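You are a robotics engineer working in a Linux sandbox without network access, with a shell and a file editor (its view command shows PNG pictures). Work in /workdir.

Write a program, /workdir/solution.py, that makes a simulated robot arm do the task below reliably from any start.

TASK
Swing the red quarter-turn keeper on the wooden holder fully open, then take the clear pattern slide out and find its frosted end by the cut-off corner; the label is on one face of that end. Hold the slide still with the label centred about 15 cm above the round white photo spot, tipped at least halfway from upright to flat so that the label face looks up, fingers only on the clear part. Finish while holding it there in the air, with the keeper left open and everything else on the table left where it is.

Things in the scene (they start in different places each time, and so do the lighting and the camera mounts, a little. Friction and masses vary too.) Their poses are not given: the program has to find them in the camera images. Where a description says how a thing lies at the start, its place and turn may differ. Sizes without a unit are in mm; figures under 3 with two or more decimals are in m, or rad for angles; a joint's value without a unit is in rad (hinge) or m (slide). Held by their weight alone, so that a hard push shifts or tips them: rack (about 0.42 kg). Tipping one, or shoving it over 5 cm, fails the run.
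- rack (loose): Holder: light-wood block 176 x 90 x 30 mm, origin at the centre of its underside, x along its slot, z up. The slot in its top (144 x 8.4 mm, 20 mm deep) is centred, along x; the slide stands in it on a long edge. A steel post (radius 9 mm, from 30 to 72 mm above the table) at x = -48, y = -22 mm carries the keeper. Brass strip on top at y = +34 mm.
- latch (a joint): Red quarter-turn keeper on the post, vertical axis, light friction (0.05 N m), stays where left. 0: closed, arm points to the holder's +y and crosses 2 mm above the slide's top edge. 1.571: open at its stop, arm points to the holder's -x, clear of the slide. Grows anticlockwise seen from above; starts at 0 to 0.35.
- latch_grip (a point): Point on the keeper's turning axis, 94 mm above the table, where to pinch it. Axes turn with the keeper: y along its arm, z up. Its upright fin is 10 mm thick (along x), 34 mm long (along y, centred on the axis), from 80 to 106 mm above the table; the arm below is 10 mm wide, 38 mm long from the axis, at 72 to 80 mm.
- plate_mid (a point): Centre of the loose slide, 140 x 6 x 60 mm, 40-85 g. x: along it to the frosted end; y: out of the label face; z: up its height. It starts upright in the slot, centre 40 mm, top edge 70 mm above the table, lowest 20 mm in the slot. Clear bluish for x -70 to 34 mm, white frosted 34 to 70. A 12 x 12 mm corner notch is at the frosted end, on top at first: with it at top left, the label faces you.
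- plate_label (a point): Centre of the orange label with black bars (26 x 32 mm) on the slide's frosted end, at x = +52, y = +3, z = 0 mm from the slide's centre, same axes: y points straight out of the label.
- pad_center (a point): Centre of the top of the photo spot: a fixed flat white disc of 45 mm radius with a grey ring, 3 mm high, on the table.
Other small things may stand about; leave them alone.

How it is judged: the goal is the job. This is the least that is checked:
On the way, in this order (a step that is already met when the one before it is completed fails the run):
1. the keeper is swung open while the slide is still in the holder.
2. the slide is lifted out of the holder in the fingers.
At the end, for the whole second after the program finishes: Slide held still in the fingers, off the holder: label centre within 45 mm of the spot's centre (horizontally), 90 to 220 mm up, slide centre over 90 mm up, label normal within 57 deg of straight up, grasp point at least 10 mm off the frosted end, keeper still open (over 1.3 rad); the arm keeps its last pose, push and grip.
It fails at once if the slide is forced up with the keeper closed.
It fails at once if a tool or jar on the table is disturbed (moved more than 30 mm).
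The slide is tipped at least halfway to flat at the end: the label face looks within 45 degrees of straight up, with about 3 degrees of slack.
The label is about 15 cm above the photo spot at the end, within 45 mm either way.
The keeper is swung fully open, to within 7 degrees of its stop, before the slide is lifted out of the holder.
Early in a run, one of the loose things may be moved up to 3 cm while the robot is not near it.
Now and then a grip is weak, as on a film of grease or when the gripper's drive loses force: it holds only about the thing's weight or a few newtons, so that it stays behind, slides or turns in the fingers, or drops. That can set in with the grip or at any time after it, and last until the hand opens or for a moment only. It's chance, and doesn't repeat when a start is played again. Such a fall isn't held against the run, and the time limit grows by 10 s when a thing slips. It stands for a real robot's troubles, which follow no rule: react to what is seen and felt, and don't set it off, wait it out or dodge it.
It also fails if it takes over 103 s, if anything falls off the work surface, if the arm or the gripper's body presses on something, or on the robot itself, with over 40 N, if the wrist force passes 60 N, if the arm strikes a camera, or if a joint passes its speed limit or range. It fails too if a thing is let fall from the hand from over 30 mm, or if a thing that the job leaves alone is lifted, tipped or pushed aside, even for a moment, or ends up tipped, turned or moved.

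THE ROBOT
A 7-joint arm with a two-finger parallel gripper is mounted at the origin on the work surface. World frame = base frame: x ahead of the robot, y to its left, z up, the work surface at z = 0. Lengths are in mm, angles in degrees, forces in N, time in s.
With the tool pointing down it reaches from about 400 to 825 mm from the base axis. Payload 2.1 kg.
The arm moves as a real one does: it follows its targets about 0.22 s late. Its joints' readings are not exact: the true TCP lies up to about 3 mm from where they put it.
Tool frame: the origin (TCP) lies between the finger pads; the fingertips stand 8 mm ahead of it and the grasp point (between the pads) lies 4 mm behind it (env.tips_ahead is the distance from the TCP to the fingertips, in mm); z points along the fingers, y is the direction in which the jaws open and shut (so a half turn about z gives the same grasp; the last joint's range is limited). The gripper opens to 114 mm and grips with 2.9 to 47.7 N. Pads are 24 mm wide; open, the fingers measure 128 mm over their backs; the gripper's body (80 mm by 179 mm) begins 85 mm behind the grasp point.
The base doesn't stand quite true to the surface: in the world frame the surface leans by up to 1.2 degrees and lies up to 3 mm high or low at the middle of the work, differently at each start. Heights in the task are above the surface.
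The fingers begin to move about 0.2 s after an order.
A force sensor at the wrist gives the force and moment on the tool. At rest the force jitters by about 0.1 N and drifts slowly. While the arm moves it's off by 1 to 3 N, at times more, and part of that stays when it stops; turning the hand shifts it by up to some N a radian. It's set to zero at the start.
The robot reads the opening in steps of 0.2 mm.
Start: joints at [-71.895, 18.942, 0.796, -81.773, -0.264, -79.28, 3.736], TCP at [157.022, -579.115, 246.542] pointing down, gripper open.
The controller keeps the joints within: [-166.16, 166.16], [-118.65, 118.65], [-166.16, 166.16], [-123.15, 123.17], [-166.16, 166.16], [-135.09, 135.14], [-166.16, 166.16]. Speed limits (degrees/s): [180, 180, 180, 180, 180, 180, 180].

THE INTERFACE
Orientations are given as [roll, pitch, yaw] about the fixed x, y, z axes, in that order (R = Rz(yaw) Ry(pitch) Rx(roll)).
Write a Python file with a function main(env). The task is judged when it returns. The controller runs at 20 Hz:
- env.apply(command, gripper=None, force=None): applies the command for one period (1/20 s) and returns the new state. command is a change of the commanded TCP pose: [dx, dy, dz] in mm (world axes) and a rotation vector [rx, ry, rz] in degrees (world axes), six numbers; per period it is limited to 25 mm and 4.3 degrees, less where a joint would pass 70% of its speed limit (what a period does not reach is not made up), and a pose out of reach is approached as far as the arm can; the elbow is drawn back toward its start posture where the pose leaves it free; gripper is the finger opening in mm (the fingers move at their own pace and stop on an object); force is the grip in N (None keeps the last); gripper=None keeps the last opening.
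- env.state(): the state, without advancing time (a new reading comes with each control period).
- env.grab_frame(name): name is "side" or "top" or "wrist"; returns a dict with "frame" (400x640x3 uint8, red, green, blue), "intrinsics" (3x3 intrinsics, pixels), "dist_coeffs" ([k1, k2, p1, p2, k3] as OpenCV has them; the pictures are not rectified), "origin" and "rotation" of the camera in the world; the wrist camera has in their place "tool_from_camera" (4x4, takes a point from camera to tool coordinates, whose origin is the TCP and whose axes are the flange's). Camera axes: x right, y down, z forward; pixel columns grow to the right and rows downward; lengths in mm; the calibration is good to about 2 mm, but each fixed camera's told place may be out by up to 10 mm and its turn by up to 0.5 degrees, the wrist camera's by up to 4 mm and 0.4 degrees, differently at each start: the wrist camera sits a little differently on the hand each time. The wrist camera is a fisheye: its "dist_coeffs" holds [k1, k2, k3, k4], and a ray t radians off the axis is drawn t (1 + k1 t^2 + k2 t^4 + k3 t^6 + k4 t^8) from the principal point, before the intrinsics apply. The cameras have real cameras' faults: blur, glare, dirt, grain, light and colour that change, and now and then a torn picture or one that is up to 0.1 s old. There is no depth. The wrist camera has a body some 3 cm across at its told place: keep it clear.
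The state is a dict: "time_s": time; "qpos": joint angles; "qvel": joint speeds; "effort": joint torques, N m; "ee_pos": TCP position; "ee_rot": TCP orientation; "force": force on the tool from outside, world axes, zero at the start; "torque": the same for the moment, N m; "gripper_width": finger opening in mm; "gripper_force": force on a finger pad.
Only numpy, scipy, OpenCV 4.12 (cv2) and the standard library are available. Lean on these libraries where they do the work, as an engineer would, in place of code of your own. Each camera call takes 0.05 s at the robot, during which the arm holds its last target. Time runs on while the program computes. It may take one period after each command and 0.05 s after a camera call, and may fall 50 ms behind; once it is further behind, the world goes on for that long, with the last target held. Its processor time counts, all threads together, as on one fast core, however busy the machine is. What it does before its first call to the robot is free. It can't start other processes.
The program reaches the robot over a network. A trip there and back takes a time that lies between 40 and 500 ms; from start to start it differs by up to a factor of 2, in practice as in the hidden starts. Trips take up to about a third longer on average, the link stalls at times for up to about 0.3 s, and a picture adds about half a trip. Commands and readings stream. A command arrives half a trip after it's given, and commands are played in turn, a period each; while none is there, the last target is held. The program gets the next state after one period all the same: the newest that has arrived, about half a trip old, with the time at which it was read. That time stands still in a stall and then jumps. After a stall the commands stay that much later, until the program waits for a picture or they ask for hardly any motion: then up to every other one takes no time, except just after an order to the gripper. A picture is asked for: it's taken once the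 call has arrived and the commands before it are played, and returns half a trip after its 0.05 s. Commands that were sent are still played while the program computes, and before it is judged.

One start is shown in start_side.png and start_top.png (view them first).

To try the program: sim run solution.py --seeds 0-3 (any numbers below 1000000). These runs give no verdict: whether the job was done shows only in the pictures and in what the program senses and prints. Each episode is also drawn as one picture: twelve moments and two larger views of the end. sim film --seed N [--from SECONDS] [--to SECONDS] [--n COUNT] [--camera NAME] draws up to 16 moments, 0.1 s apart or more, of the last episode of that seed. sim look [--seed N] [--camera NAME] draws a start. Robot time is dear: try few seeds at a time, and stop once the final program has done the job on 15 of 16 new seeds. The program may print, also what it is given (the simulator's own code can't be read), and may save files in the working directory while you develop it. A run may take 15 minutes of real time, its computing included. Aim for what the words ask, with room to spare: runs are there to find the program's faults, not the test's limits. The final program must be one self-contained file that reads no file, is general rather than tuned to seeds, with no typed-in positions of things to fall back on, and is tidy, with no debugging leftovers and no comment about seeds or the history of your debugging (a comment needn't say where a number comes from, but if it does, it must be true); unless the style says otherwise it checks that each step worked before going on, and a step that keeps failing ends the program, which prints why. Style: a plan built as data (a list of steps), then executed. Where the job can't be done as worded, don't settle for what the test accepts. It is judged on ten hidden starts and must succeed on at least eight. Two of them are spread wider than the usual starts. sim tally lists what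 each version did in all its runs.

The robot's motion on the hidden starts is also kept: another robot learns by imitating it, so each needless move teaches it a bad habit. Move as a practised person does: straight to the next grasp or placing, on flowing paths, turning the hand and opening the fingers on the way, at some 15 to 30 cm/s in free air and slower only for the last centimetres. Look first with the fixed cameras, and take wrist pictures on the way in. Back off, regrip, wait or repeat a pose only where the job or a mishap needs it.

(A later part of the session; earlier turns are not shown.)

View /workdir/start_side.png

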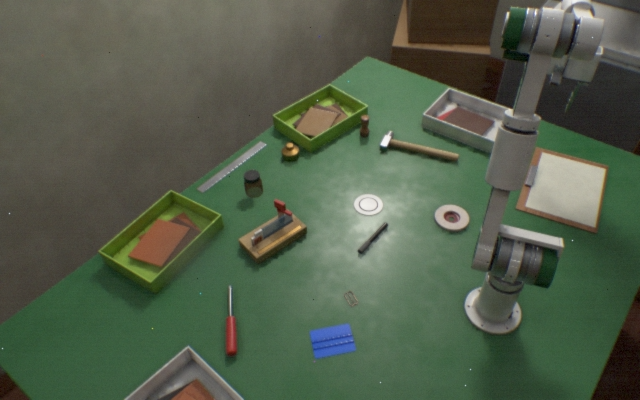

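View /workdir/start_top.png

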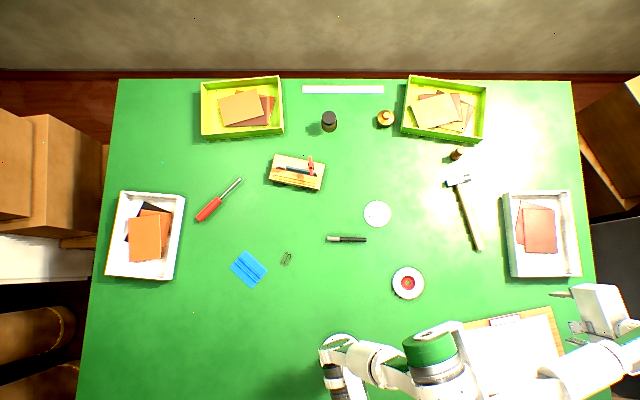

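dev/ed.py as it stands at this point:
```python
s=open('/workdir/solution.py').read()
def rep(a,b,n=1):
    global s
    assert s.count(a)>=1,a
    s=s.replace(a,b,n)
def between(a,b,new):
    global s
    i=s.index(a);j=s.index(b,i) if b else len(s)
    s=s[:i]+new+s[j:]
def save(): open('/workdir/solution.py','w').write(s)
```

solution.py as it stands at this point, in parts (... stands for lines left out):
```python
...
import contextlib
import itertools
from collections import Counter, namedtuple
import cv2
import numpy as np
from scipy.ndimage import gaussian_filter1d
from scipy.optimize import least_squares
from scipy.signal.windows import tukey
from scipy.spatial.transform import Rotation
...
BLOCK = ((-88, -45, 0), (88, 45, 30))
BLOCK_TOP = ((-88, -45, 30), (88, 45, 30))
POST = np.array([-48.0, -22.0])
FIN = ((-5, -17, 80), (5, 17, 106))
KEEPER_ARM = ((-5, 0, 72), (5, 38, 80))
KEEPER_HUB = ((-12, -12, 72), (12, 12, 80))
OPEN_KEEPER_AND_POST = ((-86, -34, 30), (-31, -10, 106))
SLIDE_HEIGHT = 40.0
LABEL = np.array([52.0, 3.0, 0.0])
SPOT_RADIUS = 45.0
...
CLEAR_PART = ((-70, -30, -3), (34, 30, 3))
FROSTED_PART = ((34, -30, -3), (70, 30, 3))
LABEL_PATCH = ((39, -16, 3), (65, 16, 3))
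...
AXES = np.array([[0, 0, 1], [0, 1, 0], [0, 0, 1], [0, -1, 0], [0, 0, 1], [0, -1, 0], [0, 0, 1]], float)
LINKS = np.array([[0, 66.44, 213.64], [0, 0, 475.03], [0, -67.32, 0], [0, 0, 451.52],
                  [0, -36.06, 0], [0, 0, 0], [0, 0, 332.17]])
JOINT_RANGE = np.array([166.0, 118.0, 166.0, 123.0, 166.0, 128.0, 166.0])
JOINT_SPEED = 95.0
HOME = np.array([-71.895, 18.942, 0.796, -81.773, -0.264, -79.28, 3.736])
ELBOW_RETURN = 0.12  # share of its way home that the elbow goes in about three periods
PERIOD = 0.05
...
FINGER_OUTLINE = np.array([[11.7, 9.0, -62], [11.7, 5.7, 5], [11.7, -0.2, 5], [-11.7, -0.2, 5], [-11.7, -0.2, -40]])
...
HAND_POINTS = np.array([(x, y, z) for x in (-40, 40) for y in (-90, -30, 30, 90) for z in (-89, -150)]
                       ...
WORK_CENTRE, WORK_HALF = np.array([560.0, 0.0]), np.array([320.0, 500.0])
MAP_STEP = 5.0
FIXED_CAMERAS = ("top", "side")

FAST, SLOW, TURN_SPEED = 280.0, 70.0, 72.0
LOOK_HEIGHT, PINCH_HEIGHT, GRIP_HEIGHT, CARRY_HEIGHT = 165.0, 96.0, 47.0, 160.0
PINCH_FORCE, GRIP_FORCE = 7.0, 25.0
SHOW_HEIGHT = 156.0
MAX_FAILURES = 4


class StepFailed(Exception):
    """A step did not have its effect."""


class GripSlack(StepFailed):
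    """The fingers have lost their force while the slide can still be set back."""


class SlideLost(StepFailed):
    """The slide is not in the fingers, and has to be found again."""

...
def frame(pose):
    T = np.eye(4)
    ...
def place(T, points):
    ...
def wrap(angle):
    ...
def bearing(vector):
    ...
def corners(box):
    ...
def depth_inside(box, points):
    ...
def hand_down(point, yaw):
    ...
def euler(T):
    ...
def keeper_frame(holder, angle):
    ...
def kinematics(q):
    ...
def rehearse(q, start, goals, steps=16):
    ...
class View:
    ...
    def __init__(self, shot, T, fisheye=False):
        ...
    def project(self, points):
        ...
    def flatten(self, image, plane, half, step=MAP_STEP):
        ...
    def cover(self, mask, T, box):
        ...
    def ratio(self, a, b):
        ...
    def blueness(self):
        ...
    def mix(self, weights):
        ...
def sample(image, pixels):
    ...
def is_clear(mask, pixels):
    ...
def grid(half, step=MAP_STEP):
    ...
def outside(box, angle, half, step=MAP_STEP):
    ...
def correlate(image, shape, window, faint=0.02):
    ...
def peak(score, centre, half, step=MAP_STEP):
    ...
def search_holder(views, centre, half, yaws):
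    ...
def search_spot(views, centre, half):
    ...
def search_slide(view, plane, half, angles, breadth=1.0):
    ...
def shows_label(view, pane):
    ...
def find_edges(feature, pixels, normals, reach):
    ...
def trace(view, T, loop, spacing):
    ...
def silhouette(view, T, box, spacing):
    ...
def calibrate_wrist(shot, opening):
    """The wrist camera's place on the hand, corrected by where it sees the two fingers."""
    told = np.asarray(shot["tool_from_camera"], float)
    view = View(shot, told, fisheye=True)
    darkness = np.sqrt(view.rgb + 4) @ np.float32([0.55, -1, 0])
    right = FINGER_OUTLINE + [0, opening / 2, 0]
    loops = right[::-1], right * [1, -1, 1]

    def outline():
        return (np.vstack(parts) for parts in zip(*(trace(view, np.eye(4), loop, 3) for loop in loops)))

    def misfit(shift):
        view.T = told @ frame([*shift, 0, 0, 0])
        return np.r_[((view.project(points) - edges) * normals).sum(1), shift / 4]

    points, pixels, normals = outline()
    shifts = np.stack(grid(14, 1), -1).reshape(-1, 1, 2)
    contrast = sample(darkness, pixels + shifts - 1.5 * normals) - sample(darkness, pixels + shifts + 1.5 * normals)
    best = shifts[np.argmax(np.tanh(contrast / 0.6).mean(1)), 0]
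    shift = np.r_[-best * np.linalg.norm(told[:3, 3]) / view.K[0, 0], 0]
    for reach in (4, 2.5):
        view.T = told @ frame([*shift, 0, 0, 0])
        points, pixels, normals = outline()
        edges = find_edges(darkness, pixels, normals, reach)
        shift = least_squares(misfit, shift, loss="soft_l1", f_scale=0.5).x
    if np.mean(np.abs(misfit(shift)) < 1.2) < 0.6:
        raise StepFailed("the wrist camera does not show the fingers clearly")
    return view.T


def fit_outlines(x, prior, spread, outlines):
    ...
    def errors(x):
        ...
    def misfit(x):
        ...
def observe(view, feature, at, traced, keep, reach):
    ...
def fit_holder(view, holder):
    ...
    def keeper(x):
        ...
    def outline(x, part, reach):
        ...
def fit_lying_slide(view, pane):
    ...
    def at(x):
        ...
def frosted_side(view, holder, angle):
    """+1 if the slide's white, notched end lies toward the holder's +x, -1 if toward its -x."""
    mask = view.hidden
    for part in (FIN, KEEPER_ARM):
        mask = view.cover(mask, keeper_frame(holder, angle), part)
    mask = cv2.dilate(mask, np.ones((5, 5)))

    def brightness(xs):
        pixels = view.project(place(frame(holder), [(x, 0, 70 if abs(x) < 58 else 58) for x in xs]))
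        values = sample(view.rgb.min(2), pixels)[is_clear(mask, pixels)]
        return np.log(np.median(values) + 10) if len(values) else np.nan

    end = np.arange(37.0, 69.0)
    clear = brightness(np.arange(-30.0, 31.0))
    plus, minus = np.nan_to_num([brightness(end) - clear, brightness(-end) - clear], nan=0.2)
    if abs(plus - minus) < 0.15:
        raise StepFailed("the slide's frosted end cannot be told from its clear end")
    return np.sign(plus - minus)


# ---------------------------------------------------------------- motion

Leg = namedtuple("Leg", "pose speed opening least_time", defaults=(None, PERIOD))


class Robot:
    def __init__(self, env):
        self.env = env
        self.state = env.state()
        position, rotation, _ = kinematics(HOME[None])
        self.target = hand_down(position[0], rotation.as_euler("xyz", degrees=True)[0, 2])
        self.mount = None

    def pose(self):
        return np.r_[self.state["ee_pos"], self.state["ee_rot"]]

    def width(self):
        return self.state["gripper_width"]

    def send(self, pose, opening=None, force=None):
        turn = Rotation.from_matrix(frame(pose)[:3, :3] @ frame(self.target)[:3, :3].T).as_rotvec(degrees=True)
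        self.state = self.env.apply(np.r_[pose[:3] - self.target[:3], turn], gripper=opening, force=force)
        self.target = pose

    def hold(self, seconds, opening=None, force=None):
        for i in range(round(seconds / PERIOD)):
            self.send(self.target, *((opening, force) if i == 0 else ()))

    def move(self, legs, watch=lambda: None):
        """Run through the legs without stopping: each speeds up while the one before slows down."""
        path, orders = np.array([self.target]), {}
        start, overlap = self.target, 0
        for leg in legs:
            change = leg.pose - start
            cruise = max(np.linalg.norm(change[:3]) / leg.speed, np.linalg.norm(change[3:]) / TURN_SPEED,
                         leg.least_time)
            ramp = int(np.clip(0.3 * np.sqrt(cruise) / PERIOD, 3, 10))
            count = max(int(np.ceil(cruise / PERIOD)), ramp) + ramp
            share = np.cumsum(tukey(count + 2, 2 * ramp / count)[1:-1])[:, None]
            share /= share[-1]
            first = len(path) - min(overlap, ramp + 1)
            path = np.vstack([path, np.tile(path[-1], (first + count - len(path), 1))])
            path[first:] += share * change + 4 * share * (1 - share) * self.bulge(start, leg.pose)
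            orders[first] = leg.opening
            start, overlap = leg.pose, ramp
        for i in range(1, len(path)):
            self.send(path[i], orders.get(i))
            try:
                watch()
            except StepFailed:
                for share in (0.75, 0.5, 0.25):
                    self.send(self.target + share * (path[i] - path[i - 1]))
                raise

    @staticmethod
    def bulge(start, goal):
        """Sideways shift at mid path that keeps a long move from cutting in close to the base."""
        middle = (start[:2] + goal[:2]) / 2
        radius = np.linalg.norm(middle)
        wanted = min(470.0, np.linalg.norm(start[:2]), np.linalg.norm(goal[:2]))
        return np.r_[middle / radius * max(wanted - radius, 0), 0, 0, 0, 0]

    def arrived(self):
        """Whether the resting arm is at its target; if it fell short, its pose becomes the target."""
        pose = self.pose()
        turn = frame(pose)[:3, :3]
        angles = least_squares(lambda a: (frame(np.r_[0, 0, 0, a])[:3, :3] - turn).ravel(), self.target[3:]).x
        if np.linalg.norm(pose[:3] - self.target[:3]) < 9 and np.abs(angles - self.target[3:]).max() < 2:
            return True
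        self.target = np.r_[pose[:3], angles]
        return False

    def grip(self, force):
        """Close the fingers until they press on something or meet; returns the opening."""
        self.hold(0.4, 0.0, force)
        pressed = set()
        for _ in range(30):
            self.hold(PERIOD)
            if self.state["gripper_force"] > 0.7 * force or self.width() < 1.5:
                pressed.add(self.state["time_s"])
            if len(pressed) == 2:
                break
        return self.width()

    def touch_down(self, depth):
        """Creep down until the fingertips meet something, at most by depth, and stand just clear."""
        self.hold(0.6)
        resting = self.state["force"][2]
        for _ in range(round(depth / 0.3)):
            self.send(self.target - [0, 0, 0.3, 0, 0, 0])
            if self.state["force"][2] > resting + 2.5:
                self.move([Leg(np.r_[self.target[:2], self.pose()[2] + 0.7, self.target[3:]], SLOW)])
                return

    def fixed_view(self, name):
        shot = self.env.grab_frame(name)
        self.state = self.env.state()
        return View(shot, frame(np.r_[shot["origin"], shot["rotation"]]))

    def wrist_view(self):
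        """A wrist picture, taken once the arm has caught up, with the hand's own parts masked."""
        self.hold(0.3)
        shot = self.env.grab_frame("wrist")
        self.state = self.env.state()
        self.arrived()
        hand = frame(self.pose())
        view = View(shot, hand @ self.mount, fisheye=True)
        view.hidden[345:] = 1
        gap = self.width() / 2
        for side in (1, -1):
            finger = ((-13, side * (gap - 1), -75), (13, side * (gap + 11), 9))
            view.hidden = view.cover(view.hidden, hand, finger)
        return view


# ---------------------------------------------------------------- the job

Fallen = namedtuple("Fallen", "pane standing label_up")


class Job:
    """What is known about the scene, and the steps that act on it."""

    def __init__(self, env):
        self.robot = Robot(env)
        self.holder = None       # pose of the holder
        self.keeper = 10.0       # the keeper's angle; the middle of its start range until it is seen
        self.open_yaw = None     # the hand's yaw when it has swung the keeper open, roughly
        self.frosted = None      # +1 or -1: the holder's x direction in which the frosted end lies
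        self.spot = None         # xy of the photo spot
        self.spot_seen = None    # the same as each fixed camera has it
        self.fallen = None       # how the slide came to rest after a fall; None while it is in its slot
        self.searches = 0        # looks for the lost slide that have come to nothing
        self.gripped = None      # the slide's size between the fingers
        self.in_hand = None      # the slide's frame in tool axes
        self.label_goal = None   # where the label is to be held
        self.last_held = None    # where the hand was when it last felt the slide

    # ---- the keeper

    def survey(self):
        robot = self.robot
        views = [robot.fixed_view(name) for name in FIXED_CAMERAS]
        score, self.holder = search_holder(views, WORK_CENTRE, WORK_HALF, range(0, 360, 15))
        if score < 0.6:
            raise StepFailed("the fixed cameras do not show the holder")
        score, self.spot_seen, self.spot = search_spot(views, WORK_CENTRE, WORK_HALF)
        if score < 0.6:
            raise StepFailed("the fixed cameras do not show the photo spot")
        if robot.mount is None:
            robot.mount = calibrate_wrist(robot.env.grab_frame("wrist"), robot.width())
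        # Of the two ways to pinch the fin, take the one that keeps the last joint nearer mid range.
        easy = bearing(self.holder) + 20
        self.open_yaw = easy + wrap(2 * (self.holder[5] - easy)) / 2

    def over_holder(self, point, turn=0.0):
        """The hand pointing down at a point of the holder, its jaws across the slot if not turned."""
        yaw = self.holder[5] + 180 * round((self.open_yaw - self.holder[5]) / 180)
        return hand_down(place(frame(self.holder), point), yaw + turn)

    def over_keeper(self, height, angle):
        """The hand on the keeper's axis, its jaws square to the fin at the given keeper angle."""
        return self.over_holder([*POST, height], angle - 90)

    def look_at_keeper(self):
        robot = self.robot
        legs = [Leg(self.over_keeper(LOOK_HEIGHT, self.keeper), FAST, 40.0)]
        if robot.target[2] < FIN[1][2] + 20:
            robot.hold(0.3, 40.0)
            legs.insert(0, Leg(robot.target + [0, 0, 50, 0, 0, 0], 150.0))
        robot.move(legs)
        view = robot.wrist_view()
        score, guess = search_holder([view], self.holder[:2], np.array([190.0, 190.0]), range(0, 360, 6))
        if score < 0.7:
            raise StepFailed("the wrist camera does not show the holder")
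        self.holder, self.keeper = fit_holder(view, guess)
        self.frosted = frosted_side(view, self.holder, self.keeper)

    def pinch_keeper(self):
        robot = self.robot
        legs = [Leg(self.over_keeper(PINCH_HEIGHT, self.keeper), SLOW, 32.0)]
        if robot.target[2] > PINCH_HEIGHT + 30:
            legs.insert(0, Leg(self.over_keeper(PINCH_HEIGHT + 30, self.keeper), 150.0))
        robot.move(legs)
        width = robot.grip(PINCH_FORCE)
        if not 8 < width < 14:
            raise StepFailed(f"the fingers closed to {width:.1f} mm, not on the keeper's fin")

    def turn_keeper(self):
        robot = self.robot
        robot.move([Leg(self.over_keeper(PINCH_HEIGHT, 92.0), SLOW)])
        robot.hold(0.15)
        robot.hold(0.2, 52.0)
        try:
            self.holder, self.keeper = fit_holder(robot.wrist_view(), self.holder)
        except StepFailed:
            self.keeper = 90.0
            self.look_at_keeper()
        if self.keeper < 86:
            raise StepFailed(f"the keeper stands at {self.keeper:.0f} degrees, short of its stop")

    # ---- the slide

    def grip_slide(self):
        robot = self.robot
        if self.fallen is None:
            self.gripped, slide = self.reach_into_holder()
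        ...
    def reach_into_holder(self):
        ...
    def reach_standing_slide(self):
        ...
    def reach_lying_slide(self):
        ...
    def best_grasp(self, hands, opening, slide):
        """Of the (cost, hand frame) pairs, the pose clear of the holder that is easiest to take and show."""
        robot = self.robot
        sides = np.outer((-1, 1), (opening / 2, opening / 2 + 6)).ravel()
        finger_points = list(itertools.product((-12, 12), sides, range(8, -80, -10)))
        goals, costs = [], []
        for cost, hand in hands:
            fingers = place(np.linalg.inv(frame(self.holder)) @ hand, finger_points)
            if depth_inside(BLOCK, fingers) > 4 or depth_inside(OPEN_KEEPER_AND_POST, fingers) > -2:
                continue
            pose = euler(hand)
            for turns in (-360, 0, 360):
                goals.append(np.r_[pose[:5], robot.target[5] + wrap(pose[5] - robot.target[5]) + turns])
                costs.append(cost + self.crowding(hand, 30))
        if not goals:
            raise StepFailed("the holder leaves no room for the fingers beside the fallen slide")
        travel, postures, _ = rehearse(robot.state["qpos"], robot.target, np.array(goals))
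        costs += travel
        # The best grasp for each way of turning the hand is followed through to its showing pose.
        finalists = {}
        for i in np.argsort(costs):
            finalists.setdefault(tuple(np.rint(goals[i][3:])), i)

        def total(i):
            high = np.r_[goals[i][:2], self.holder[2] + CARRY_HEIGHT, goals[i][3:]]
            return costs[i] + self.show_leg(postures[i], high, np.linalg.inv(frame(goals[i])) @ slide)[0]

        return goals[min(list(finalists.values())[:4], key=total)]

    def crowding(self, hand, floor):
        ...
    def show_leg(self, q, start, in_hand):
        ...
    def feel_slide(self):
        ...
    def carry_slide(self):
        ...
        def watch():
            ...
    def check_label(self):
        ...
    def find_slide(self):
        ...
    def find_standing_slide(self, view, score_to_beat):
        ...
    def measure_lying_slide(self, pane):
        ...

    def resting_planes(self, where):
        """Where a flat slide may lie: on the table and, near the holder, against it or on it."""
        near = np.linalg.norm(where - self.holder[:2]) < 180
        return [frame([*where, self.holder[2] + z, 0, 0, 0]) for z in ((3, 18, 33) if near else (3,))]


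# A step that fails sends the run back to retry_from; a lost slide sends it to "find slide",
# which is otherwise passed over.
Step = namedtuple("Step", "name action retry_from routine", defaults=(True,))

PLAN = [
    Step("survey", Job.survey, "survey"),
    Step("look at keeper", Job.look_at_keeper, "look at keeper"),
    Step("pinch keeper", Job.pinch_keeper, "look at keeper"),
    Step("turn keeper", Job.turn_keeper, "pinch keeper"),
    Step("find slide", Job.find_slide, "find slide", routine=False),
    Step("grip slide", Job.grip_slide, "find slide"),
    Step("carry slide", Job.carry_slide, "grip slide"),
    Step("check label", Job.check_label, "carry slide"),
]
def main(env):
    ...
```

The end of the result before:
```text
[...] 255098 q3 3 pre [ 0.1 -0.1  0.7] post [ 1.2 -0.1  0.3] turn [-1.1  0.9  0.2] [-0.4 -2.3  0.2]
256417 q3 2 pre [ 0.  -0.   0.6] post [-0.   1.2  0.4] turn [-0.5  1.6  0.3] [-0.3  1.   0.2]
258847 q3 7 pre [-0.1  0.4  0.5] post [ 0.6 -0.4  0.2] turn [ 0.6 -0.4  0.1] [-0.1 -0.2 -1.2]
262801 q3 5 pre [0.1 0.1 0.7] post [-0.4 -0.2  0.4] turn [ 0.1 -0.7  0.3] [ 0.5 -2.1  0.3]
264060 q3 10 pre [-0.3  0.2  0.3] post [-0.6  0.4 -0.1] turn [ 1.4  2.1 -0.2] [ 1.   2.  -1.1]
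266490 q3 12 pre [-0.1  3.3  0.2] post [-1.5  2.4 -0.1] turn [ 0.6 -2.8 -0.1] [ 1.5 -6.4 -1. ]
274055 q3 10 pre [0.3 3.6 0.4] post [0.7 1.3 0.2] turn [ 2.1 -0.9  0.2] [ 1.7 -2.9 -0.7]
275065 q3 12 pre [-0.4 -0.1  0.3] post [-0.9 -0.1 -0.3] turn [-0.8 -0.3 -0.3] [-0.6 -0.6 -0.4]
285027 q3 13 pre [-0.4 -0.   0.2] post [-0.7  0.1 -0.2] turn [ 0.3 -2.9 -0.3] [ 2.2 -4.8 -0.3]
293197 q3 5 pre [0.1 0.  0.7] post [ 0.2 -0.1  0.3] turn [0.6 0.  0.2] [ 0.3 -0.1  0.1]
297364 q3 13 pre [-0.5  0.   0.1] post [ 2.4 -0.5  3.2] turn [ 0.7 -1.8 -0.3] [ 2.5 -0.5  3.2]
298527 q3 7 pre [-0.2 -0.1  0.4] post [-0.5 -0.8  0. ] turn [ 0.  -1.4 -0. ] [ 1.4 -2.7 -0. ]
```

```bash
cd /workdir/dev; python3 - <<'E'
from ed import *
rep('''class GripSlack(''','''class KeeperShort(StepFailed):
    """The keeper has not reached its stop."""


class GripSlack(''')
rep("MAX_FAILURES = 4","OPEN_ANGLE = 86.0\nMAX_FAILURES = 4")
rep('''corrected by where it sees the two fingers."""''','''corrected by where it sees the fingers; None if unclear."""''')
rep('''    if np.mean(np.abs(misfit(shift)) < 1.2) < 0.6:
        raise StepFailed("the wrist camera does not show the fingers clearly")
    return view.T
''','''    return view.T if np.mean(np.abs(misfit(shift)) < 1.2) > 0.6 else None
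''')
rep('''        if robot.mount is None:
            robot.mount = calibrate_wrist(robot.env.grab_frame("wrist"), robot.width())
''','''        robot.calibrate()
''')
rep('''    def fixed_view(self''','''    def calibrate(self):
        """Find the wrist camera's mount; the told one serves if the fingers cannot be made out."""
        for _ in range(2):
            shot = self.env.grab_frame("wrist")
            self.mount = calibrate_wrist(shot, self.width())
            if self.mount is not None:
                return
        self.mount = np.asarray(shot["tool_from_camera"], float)

    def fixed_view(self''')
between("        legs = [Leg(self.over_keeper(PINCH_HEIGHT, self","        robot.move(legs)\n        width",'''        legs = [Leg(self.over_keeper(PINCH_HEIGHT, self.keeper), SLOW)]
        if robot.target[2] > PINCH_HEIGHT + 30:
            legs.insert(0, Leg(self.over_keeper(PINCH_HEIGHT + 30, self.keeper), 150.0, 32.0))
''')
between("        try:\n            self.holder, self.keeper = fit_holder(robot.wrist_view()","    # ---- the slide",'''        self.keeper = 90.0
        self.holder, self.keeper = fit_holder(robot.wrist_view(), self.holder)
        if self.keeper_shut():
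            raise KeeperShort(f"the keeper stands at {self.keeper:.0f} degrees, short of its stop")

    def keeper_shut(self):
        return self.keeper < OPEN_ANGLE

''')
rep("robot.hold(0.3, 40.0)","robot.hold(0.3, 52.0)")
between("# A step that fails",None,'''# ---------------------------------------------------------------- the plan

# on_failure names the step to go on with for each kind of failure, the more special kinds first.
# A step is passed over when it is not needed, unless a failure has just sent the run there.
Step = namedtuple("Step", "name action on_failure needed", defaults=(lambda job: True,))

PLAN = [
    Step("survey", Job.survey, {StepFailed: "survey"}),
    Step("look at keeper", Job.look_at_keeper, {StepFailed: "look at keeper"}),
    Step("pinch keeper", Job.pinch_keeper, {StepFailed: "look at keeper"}, Job.keeper_shut),
    Step("turn keeper", Job.turn_keeper, {KeeperShort: "pinch keeper", StepFailed: "look at keeper"}, Job.keeper_shut),
    Step("find slide", Job.find_slide, {StepFailed: "find slide"}, lambda job: False),
    Step("grip slide", Job.grip_slide, {StepFailed: "find slide"}),
    Step("carry slide", Job.carry_slide, {GripSlack: "grip slide", StepFailed: "find slide"}),
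    Step("check label", Job.check_label, {SlideLost: "find slide", StepFailed: "carry slide"}),
]


def main(env):
    job = Job(env)
    names = [step.name for step in PLAN]
    failures = Counter()
    index = 0
    while index < len(PLAN):
        step = PLAN[index]
        try:
            step.action(job)
        except StepFailed as why:
            failures[step.name] += 1
            if failures[step.name] >= MAX_FAILURES:
                print(f"Stopped: '{step.name}' keeps failing: {why}.")
                return
            retry = next(name for kind, name in step.on_failure.items() if isinstance(why, kind))
            print(f"'{step.name}' failed: {why}. Going on with '{retry}'.")
            index = names.index(retry)
        else:
            index = next((i for i in range(index + 1, len(PLAN)) if PLAN[i].needed(job)), len(PLAN))
    print("Done: the keeper is open and the label is held face up over the photo spot.")
''')
rep("        if not goals:\n            raise StepFailed","        if not goals:\n            raise StepFailed")
save()
E
cd ..; python3 -m pyflakes solution.py 2>/dev/null; awk 'length>120{print FILENAME": "FNR}' solution.py; cat solution.py | sed -n '1,75p;385,760p'
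```

```text
"""Open the keeper, take the slide out of its holder and show its label over the photo spot.

Lengths are in mm and angles in degrees. A pose is [x, y, z, roll, pitch, yaw]; the hand's yaw
is never wrapped, so that it also says which way round the last joint has to turn.
"""
import contextlib
import itertools
from collections import Counter, namedtuple

import cv2
import numpy as np
from scipy.ndimage import gaussian_filter1d
from scipy.optimize import least_squares
from scipy.signal.windows import tukey
from scipy.spatial.transform import Rotation

# The things, each in its own frame; a box is (low corner, high corner).
BLOCK = ((-88, -45, 0), (88, 45, 30))
BLOCK_TOP = ((-88, -45, 30), (88, 45, 30))
POST = np.array([-48.0, -22.0])
FIN = ((-5, -17, 80), (5, 17, 106))
KEEPER_ARM = ((-5, 0, 72), (5, 38, 80))
KEEPER_HUB = ((-12, -12, 72), (12, 12, 80))
OPEN_KEEPER_AND_POST = ((-86, -34, 30), (-31, -10, 106))
SLIDE_HEIGHT = 40.0
LABEL = np.array([52.0, 3.0, 0.0])
SPOT_RADIUS = 45.0
# The slide seen flat on: x toward the frosted end, z out of the face that is seen.
CLEAR_PART = ((-70, -30, -3), (34, 30, 3))
FROSTED_PART = ((34, -30, -3), (70, 30, 3))
LABEL_PATCH = ((39, -16, 3), (65, 16, 3))

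# The arm: joint axes, the link after each joint, joint ranges and start posture.
AXES = np.array([[0, 0, 1], [0, 1, 0], [0, 0, 1], [0, -1, 0], [0, 0, 1], [0, -1, 0], [0, 0, 1]], float)
LINKS = np.array([[0, 66.44, 213.64], [0, 0, 475.03], [0, -67.32, 0], [0, 0, 451.52],
                  [0, -36.06, 0], [0, 0, 0], [0, 0, 332.17]])
JOINT_RANGE = np.array([166.0, 118.0, 166.0, 123.0, 166.0, 128.0, 166.0])
JOINT_SPEED = 95.0
HOME = np.array([-71.895, 18.942, 0.796, -81.773, -0.264, -79.28, 3.736])
ELBOW_RETURN = 0.12  # share of its way home that the elbow goes in about three periods
PERIOD = 0.05
# Outline of a finger as the wrist camera sees it, in tool axes, with y from the pad's face.
FINGER_OUTLINE = np.array([[11.7, 9.0, -62], [11.7, 5.7, 5], [11.7, -0.2, 5], [-11.7, -0.2, 5], [-11.7, -0.2, -40]])

# Points on the gripper's body, the wrist camera and the wrist, in tool axes.
HAND_POINTS = np.array([(x, y, z) for x in (-40, 40) for y in (-90, -30, 30, 90) for z in (-89, -150)]
                       + [(97, 21, -160), (60, 0, -330), (-60, 0, -330), (0, 80, -330), (0, -80, -330)], float)

# The table in front of the arm that is searched, as centre and half size.
WORK_CENTRE, WORK_HALF = np.array([560.0, 0.0]), np.array([320.0, 500.0])
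MAP_STEP = 5.0
FIXED_CAMERAS = ("top", "side")

FAST, SLOW, TURN_SPEED = 280.0, 70.0, 72.0
LOOK_HEIGHT, PINCH_HEIGHT, GRIP_HEIGHT, CARRY_HEIGHT = 165.0, 96.0, 47.0, 160.0
PINCH_FORCE, GRIP_FORCE = 7.0, 25.0
SHOW_HEIGHT = 156.0
OPEN_ANGLE = 86.0
MAX_FAILURES = 4


class StepFailed(Exception):
    """A step did not have its effect."""


class KeeperShort(StepFailed):
    """The keeper has not reached its stop."""


class GripSlack(StepFailed):
    """The fingers have lost their force while the slide can still be set back."""


class SlideLost(StepFailed):
    """The slide is not in the fingers, and has to be found again."""
    keep = keep & is_clear(view.hidden, pixels + 3 * normals) & is_clear(view.hidden, pixels - 3 * normals)
    points, pixels, normals = (part[keep] for part in traced)
    edges = find_edges(feature, pixels, normals, reach) if len(points) else pixels
    return view, at, points, edges, normals


def fit_holder(view, holder):
    """Refine the holder's pose and the keeper's angle on their outlines in a wrist picture."""
    red, green = view.rgb[::4, ::4, 0], view.rgb[::4, ::4, 1]
    table = np.quantile(red / (green + 1), 0.3)
    off_table = view.mix([1, -table, 0])
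    redness = np.maximum(view.mix([1, -1.1, 0]), 0)
    spread = np.array([30, 30, 4, 0.5, 0.5, 20])

    def keeper(x):
        return keeper_frame(x, x[6])

    def outline(x, part, reach):
        at, feature, spacing = (frame, off_table, 4) if part is BLOCK_TOP else (keeper, redness, 1.2)
        traced = points, pixels, normals = silhouette(view, at(x), part, spacing)
        mask = view.hidden
        for other in (FIN, KEEPER_ARM, KEEPER_HUB):
            if other is not part:
                mask = view.cover(mask, keeper(x), other)
        keep = is_clear(mask, pixels + 3 * normals)
        if part is BLOCK_TOP:
            # Only top edges that stand against the table: a shaded side face has no reliable border.
            keep &= ((view.project(place(at(x), points * [1, 1, 0])) - pixels) * normals).sum(1) < 1.5
        return observe(view, feature, at, traced, keep, reach)

    x = np.r_[holder, 45.0]
    for reach in (16, 6):
        x, _ = fit_outlines(x, holder, spread, [outline(x, BLOCK_TOP, reach)])
    spine = [(0, y, FIN[1][2]) for y in range(-15, 16, 3)] + [(0, y, KEEPER_ARM[1][2]) for y in range(18, 37, 2)]
    x[6] = max(range(-2, 94, 4), key=lambda a: sample(redness, view.project(place(keeper_frame(x, a), spine))).mean())
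    for reach in (11, 5, 3):
        x, agree = fit_outlines(x, holder, spread, [outline(x, part, reach) for part in (BLOCK_TOP, FIN, KEEPER_ARM)])
    if len(agree) < 2 or agree[0].mean() < 0.6 or np.concatenate(agree[1:]).mean() < 0.5:
        raise StepFailed("the holder's outline does not fit the wrist picture")
    return x[:6], x[6]


def fit_lying_slide(view, pane):
    """Refine the frame of a slide that lies about flat: (share of its outline that fits, frame)."""
    features = {CLEAR_PART: view.blueness(), FROSTED_PART: view.rgb[..., 2]}

    def at(x):
        return pane @ frame(x)

    x = np.zeros(6)
    for reach in (14, 8, 5, 5):
        outlines = []
        for part, feature in features.items():
            traced = silhouette(view, at(x), part, 2.5)
            outlines.append(observe(view, feature, at, traced, np.abs(traced[0][:, 0] - 34) > 1, reach))
        x, agree = fit_outlines(x, np.zeros(6), np.array([30, 30, 15, 8, 8, 20]), outlines)
    return np.concatenate(agree).mean(), at(x)


def frosted_side(view, holder, angle):
    """+1 if the slide's white, notched end lies toward the holder's +x, -1 if toward its -x."""
    mask = view.hidden
    for part in (FIN, KEEPER_ARM):
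        mask = view.cover(mask, keeper_frame(holder, angle), part)
    mask = cv2.dilate(mask, np.ones((5, 5)))

    def brightness(xs):
        pixels = view.project(place(frame(holder), [(x, 0, 70 if abs(x) < 58 else 58) for x in xs]))
        values = sample(view.rgb.min(2), pixels)[is_clear(mask, pixels)]
        return np.log(np.median(values) + 10) if len(values) else np.nan

    end = np.arange(37.0, 69.0)
    clear = brightness(np.arange(-30.0, 31.0))
    plus, minus = np.nan_to_num([brightness(end) - clear, brightness(-end) - clear], nan=0.2)
    if abs(plus - minus) < 0.15:
        raise StepFailed("the slide's frosted end cannot be told from its clear end")
    return np.sign(plus - minus)


# ---------------------------------------------------------------- motion

Leg = namedtuple("Leg", "pose speed opening least_time", defaults=(None, PERIOD))


class Robot:
    def __init__(self, env):
        self.env = env
        self.state = env.state()
        position, rotation, _ = kinematics(HOME[None])
        self.target = hand_down(position[0], rotation.as_euler("xyz", degrees=True)[0, 2])
        self.mount = None

    def pose(self):
        return np.r_[self.state["ee_pos"], self.state["ee_rot"]]

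    def width(self):
        return self.state["gripper_width"]

    def send(self, pose, opening=None, force=None):
        turn = Rotation.from_matrix(frame(pose)[:3, :3] @ frame(self.target)[:3, :3].T).as_rotvec(degrees=True)
        self.state = self.env.apply(np.r_[pose[:3] - self.target[:3], turn], gripper=opening, force=force)
        self.target = pose

    def hold(self, seconds, opening=None, force=None):
        for i in range(round(seconds / PERIOD)):
            self.send(self.target, *((opening, force) if i == 0 else ()))

    def move(self, legs, watch=lambda: None):
        """Run through the legs without stopping: each speeds up while the one before slows down."""
        path, orders = np.array([self.target]), {}
        start, overlap = self.target, 0
        for leg in legs:
            change = leg.pose - start
            cruise = max(np.linalg.norm(change[:3]) / leg.speed, np.linalg.norm(change[3:]) / TURN_SPEED,
                         leg.least_time)
            ramp = int(np.clip(0.3 * np.sqrt(cruise) / PERIOD, 3, 10))
            count = max(int(np.ceil(cruise / PERIOD)), ramp) + ramp
            share = np.cumsum(tukey(count + 2, 2 * ramp / count)[1:-1])[:, None]
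            share /= share[-1]
            first = len(path) - min(overlap, ramp + 1)
            path = np.vstack([path, np.tile(path[-1], (first + count - len(path), 1))])
            path[first:] += share * change + 4 * share * (1 - share) * self.bulge(start, leg.pose)
            orders[first] = leg.opening
            start, overlap = leg.pose, ramp
        for i in range(1, len(path)):
            self.send(path[i], orders.get(i))
            try:
                watch()
            except StepFailed:
                for share in (0.75, 0.5, 0.25):
                    self.send(self.target + share * (path[i] - path[i - 1]))
                raise

    @staticmethod
    def bulge(start, goal):
        """Sideways shift at mid path that keeps a long move from cutting in close to the base."""
        middle = (start[:2] + goal[:2]) / 2
        radius = np.linalg.norm(middle)
        wanted = min(470.0, np.linalg.norm(start[:2]), np.linalg.norm(goal[:2]))
        return np.r_[middle / radius * max(wanted - radius, 0), 0, 0, 0, 0]

    def arrived(self):
        """Whether the resting arm is at its target; if it fell short, its pose becomes the target."""
        pose = self.pose()
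        turn = frame(pose)[:3, :3]
        angles = least_squares(lambda a: (frame(np.r_[0, 0, 0, a])[:3, :3] - turn).ravel(), self.target[3:]).x
        if np.linalg.norm(pose[:3] - self.target[:3]) < 9 and np.abs(angles - self.target[3:]).max() < 2:
            return True
        self.target = np.r_[pose[:3], angles]
        return False

    def grip(self, force):
        """Close the fingers until they press on something or meet; returns the opening."""
        self.hold(0.4, 0.0, force)
        pressed = set()
        for _ in range(30):
            self.hold(PERIOD)
            if self.state["gripper_force"] > 0.7 * force or self.width() < 1.5:
                pressed.add(self.state["time_s"])
            if len(pressed) == 2:
                break
        return self.width()

    def touch_down(self, depth):
        """Creep down until the fingertips meet something, at most by depth, and stand just clear."""
        self.hold(0.6)
        resting = self.state["force"][2]
        for _ in range(round(depth / 0.3)):
            self.send(self.target - [0, 0, 0.3, 0, 0, 0])
            if self.state["force"][2] > resting + 2.5:
                self.move([Leg(np.r_[self.target[:2], self.pose()[2] + 0.7, self.target[3:]], SLOW)])
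                return

    def calibrate(self):
        """Find the wrist camera's mount; the told one serves if the fingers cannot be made out."""
        for _ in range(2):
            shot = self.env.grab_frame("wrist")
            self.mount = calibrate_wrist(shot, self.width())
            if self.mount is not None:
                return
        self.mount = np.asarray(shot["tool_from_camera"], float)

    def fixed_view(self, name):
        shot = self.env.grab_frame(name)
        self.state = self.env.state()
        return View(shot, frame(np.r_[shot["origin"], shot["rotation"]]))

    def wrist_view(self):
        """A wrist picture, taken once the arm has caught up, with the hand's own parts masked."""
        self.hold(0.3)
        shot = self.env.grab_frame("wrist")
        self.state = self.env.state()
        self.arrived()
        hand = frame(self.pose())
        view = View(shot, hand @ self.mount, fisheye=True)
        view.hidden[345:] = 1
        gap = self.width() / 2
        for side in (1, -1):
            finger = ((-13, side * (gap - 1), -75), (13, side * (gap + 11), 9))
            view.hidden = view.cover(view.hidden, hand, finger)
        return view


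# ---------------------------------------------------------------- the job

Fallen = namedtuple("Fallen", "pane standing label_up")


class Job:
    """What is known about the scene, and the steps that act on it."""

    def __init__(self, env):
        self.robot = Robot(env)
        self.holder = None       # pose of the holder
        self.keeper = 10.0       # the keeper's angle; the middle of its start range until it is seen
        self.open_yaw = None     # the hand's yaw when it has swung the keeper open, roughly
        self.frosted = None      # +1 or -1: the holder's x direction in which the frosted end lies
        self.spot = None         # xy of the photo spot
        self.spot_seen = None    # the same as each fixed camera has it
        self.fallen = None       # how the slide came to rest after a fall; None while it is in its slot
        self.searches = 0        # looks for the lost slide that have come to nothing
        self.gripped = None      # the slide's size between the fingers
        self.in_hand = None      # the slide's frame in tool axes
        self.label_goal = None   # where the label is to be held
        self.last_held = None    # where the hand was when it last felt the slide

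    # ---- the keeper

    def survey(self):
        robot = self.robot
        views = [robot.fixed_view(name) for name in FIXED_CAMERAS]
        score, self.holder = search_holder(views, WORK_CENTRE, WORK_HALF, range(0, 360, 15))
        if score < 0.6:
            raise StepFailed("the fixed cameras do not show the holder")
        score, self.spot_seen, self.spot = search_spot(views, WORK_CENTRE, WORK_HALF)
        if score < 0.6:
            raise StepFailed("the fixed cameras do not show the photo spot")
        robot.calibrate()
        # Of the two ways to pinch the fin, take the one that keeps the last joint nearer mid range.
        easy = bearing(self.holder) + 20
        self.open_yaw = easy + wrap(2 * (self.holder[5] - easy)) / 2

    def over_holder(self, point, turn=0.0):
        """The hand pointing down at a point of the holder, its jaws across the slot if not turned."""
        yaw = self.holder[5] + 180 * round((self.open_yaw - self.holder[5]) / 180)
        return hand_down(place(frame(self.holder), point), yaw + turn)

    def over_keeper(self, height, angle):
        """The hand on the keeper's axis, its jaws square to the fin at the given keeper angle."""
        return self.over_holder([*POST, height], angle - 90)

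    def look_at_keeper(self):
        robot = self.robot
        legs = [Leg(self.over_keeper(LOOK_HEIGHT, self.keeper), FAST, 40.0)]
        if robot.target[2] < FIN[1][2] + 20:
            robot.hold(0.3, 52.0)
            legs.insert(0, Leg(robot.target + [0, 0, 50, 0, 0, 0], 150.0))
        robot.move(legs)
        view = robot.wrist_view()
        score, guess = search_holder([view], self.holder[:2], np.array([190.0, 190.0]), range(0, 360, 6))
        if score < 0.7:
            raise StepFailed("the wrist camera does not show the holder")
        self.holder, self.keeper = fit_holder(view, guess)
        self.frosted = frosted_side(view, self.holder, self.keeper)

    def pinch_keeper(self):
        robot = self.robot
        legs = [Leg(self.over_keeper(PINCH_HEIGHT, self.keeper), SLOW)]
        if robot.target[2] > PINCH_HEIGHT + 30:
            legs.insert(0, Leg(self.over_keeper(PINCH_HEIGHT + 30, self.keeper), 150.0, 32.0))
        robot.move(legs)
        width = robot.grip(PINCH_FORCE)
        if not 8 < width < 14:
            raise StepFailed(f"the fingers closed to {width:.1f} mm, not on the keeper's fin")

    def turn_keeper(self):
        robot = self.robot
        robot.move([Leg(self.over_keeper(PINCH_HEIGHT, 92.0), SLOW)])
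        robot.hold(0.15)
        robot.hold(0.2, 52.0)
        self.keeper = 90.0
        self.holder, self.keeper = fit_holder(robot.wrist_view(), self.holder)
        if self.keeper_shut():
            raise KeeperShort(f"the keeper stands at {self.keeper:.0f} degrees, short of its stop")

    def keeper_shut(self):
        return self.keeper < OPEN_ANGLE

    # ---- the slide

    def grip_slide(self):
        robot = self.robot
        if self.fallen is None:
            self.gripped, slide = self.reach_into_holder()
        elif self.fallen.standing:
            self.gripped, slide = self.reach_standing_slide()
        else:
            self.gripped, slide = self.reach_lying_slide()
        width = robot.grip(GRIP_FORCE)
        self.last_held = robot.target
        if abs(width - self.gripped) > 1.5 + 0.05 * self.gripped:
            raise SlideLost(f"the fingers closed to {width:.1f} mm, not on the slide")
        self.in_hand = np.linalg.inv(frame(robot.target)) @ slide

    def reach_into_holder(self):
        """Straddle the middle of the standing slide; returns its thickness and its frame."""
        robot = self.robot
        above, down = (self.over_holder([0, 0, z]) for z in (88, GRIP_HEIGHT))
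        if np.linalg.norm(robot.target[:2] - down[:2]) > 5 or robot.target[2] > above[2]:
            robot.move([Leg(above, 150.0), Leg(down, SLOW + 20, 24.0)])
        else:
            robot.hold(0.5, 24.0)
            robot.move([Leg(down, SLOW)])
        return 6.0, frame(self.holder) @ frame([0, 0, SLIDE_HEIGHT, 0, 0, 90 - 90 * self.frosted])

    def reach_standing_slide(self):
        """Straddle a slide that stands on its edge out of the slot; returns its thickness and its frame."""
        pane = self.fallen.pane
        on_block = depth_inside(BLOCK, place(np.linalg.inv(frame(self.holder)), [pane[:3, 3]]) * [1, 1, 0.25]) > 0
        slide = pane @ frame([0, 0, 0 if on_block else -30, 0, 0, 0])
        hands = [(abs(x), slide @ frame([x, 0, 5 if on_block else 17, 180, 0, flip]))
                 for x, flip in itertools.product((-30, -15, 0, 12), (0, 180))]
        down = self.best_grasp(hands, 40.0, slide)
        self.robot.move([Leg(down + [0, 0, 55, 0, 0, 0], 150.0, 40.0), Leg(down, SLOW)])
        return 6.0, slide

    def reach_lying_slide(self):
        """Straddle the long edges of a slide that lies flat; returns its width and its frame.

        If its label is underneath, the hand comes in at a slant, so that it can turn the slide over.
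        """
        pane, _, label_up = self.fallen
        slide = pane @ frame([0, 0, 0, 90 if label_up else -90, 0, 0])
        hands = []
        for x, slant, flip in itertools.product((-45, -30, -15, 0, 10), (0,) if label_up else (-45, 54), (0, 180)):
            tips_below = 8 * np.cos(np.radians(slant)) + 12 * abs(np.sin(np.radians(slant)))
            hand = pane @ frame([x, 0, tips_below, 0, slant, 0]) @ frame([0, 0, 0, 180, 0, flip])
            hands.append((abs(x - 10 if slant > 0 else x + 10), hand))
        down = self.best_grasp(hands, 76.0, slide)
        self.robot.move([Leg(down + [0, 0, 105, 0, 0, 0], 200.0, 76.0), Leg(down + [0, 0, 25, 0, 0, 0], 150.0),
                         Leg(down + [0, 0, 5, 0, 0, 0], 40.0)])
        self.robot.touch_down(12.0)
        return 60.0, slide

    def best_grasp(self, hands, opening, slide):
        """Of the (cost, hand frame) pairs, the pose clear of the holder that is easiest to take and show."""
        robot = self.robot
        sides = np.outer((-1, 1), (opening / 2, opening / 2 + 6)).ravel()
        finger_points = list(itertools.product((-12, 12), sides, range(8, -80, -10)))
        goals, costs = [], []
        for cost, hand in hands:
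            fingers = place(np.linalg.inv(frame(self.holder)) @ hand, finger_points)
            if depth_inside(BLOCK, fingers) > 4 or depth_inside(OPEN_KEEPER_AND_POST, fingers) > -2:
                continue
            pose = euler(hand)
            for turns in (-360, 0, 360):
                goals.append(np.r_[pose[:5], robot.target[5] + wrap(pose[5] - robot.target[5]) + turns])
                costs.append(cost + self.crowding(hand, 30))
        if not goals:
            raise StepFailed("the holder leaves no room for the fingers beside the fallen slide")
        travel, postures, _ = rehearse(robot.state["qpos"], robot.target, np.array(goals))
        costs += travel
        # The best grasp for each way of turning the hand is followed through to its showing pose.
        finalists = {}
        for i in np.argsort(costs):
            finalists.setdefault(tuple(np.rint(goals[i][3:])), i)

        def total(i):
            high = np.r_[goals[i][:2], self.holder[2] + CARRY_HEIGHT, goals[i][3:]]
            return costs[i] + self.show_leg(postures[i], high, np.linalg.inv(frame(goals[i])) @ slide)[0]

        return goals[min(list(finalists.values())[:4], key=total)]

    def crowding(self, hand, floor):
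        """Penalty for a hand frame whose bulky parts come near the keeper or below the floor height."""
        points = place(hand, HAND_POINTS)
```

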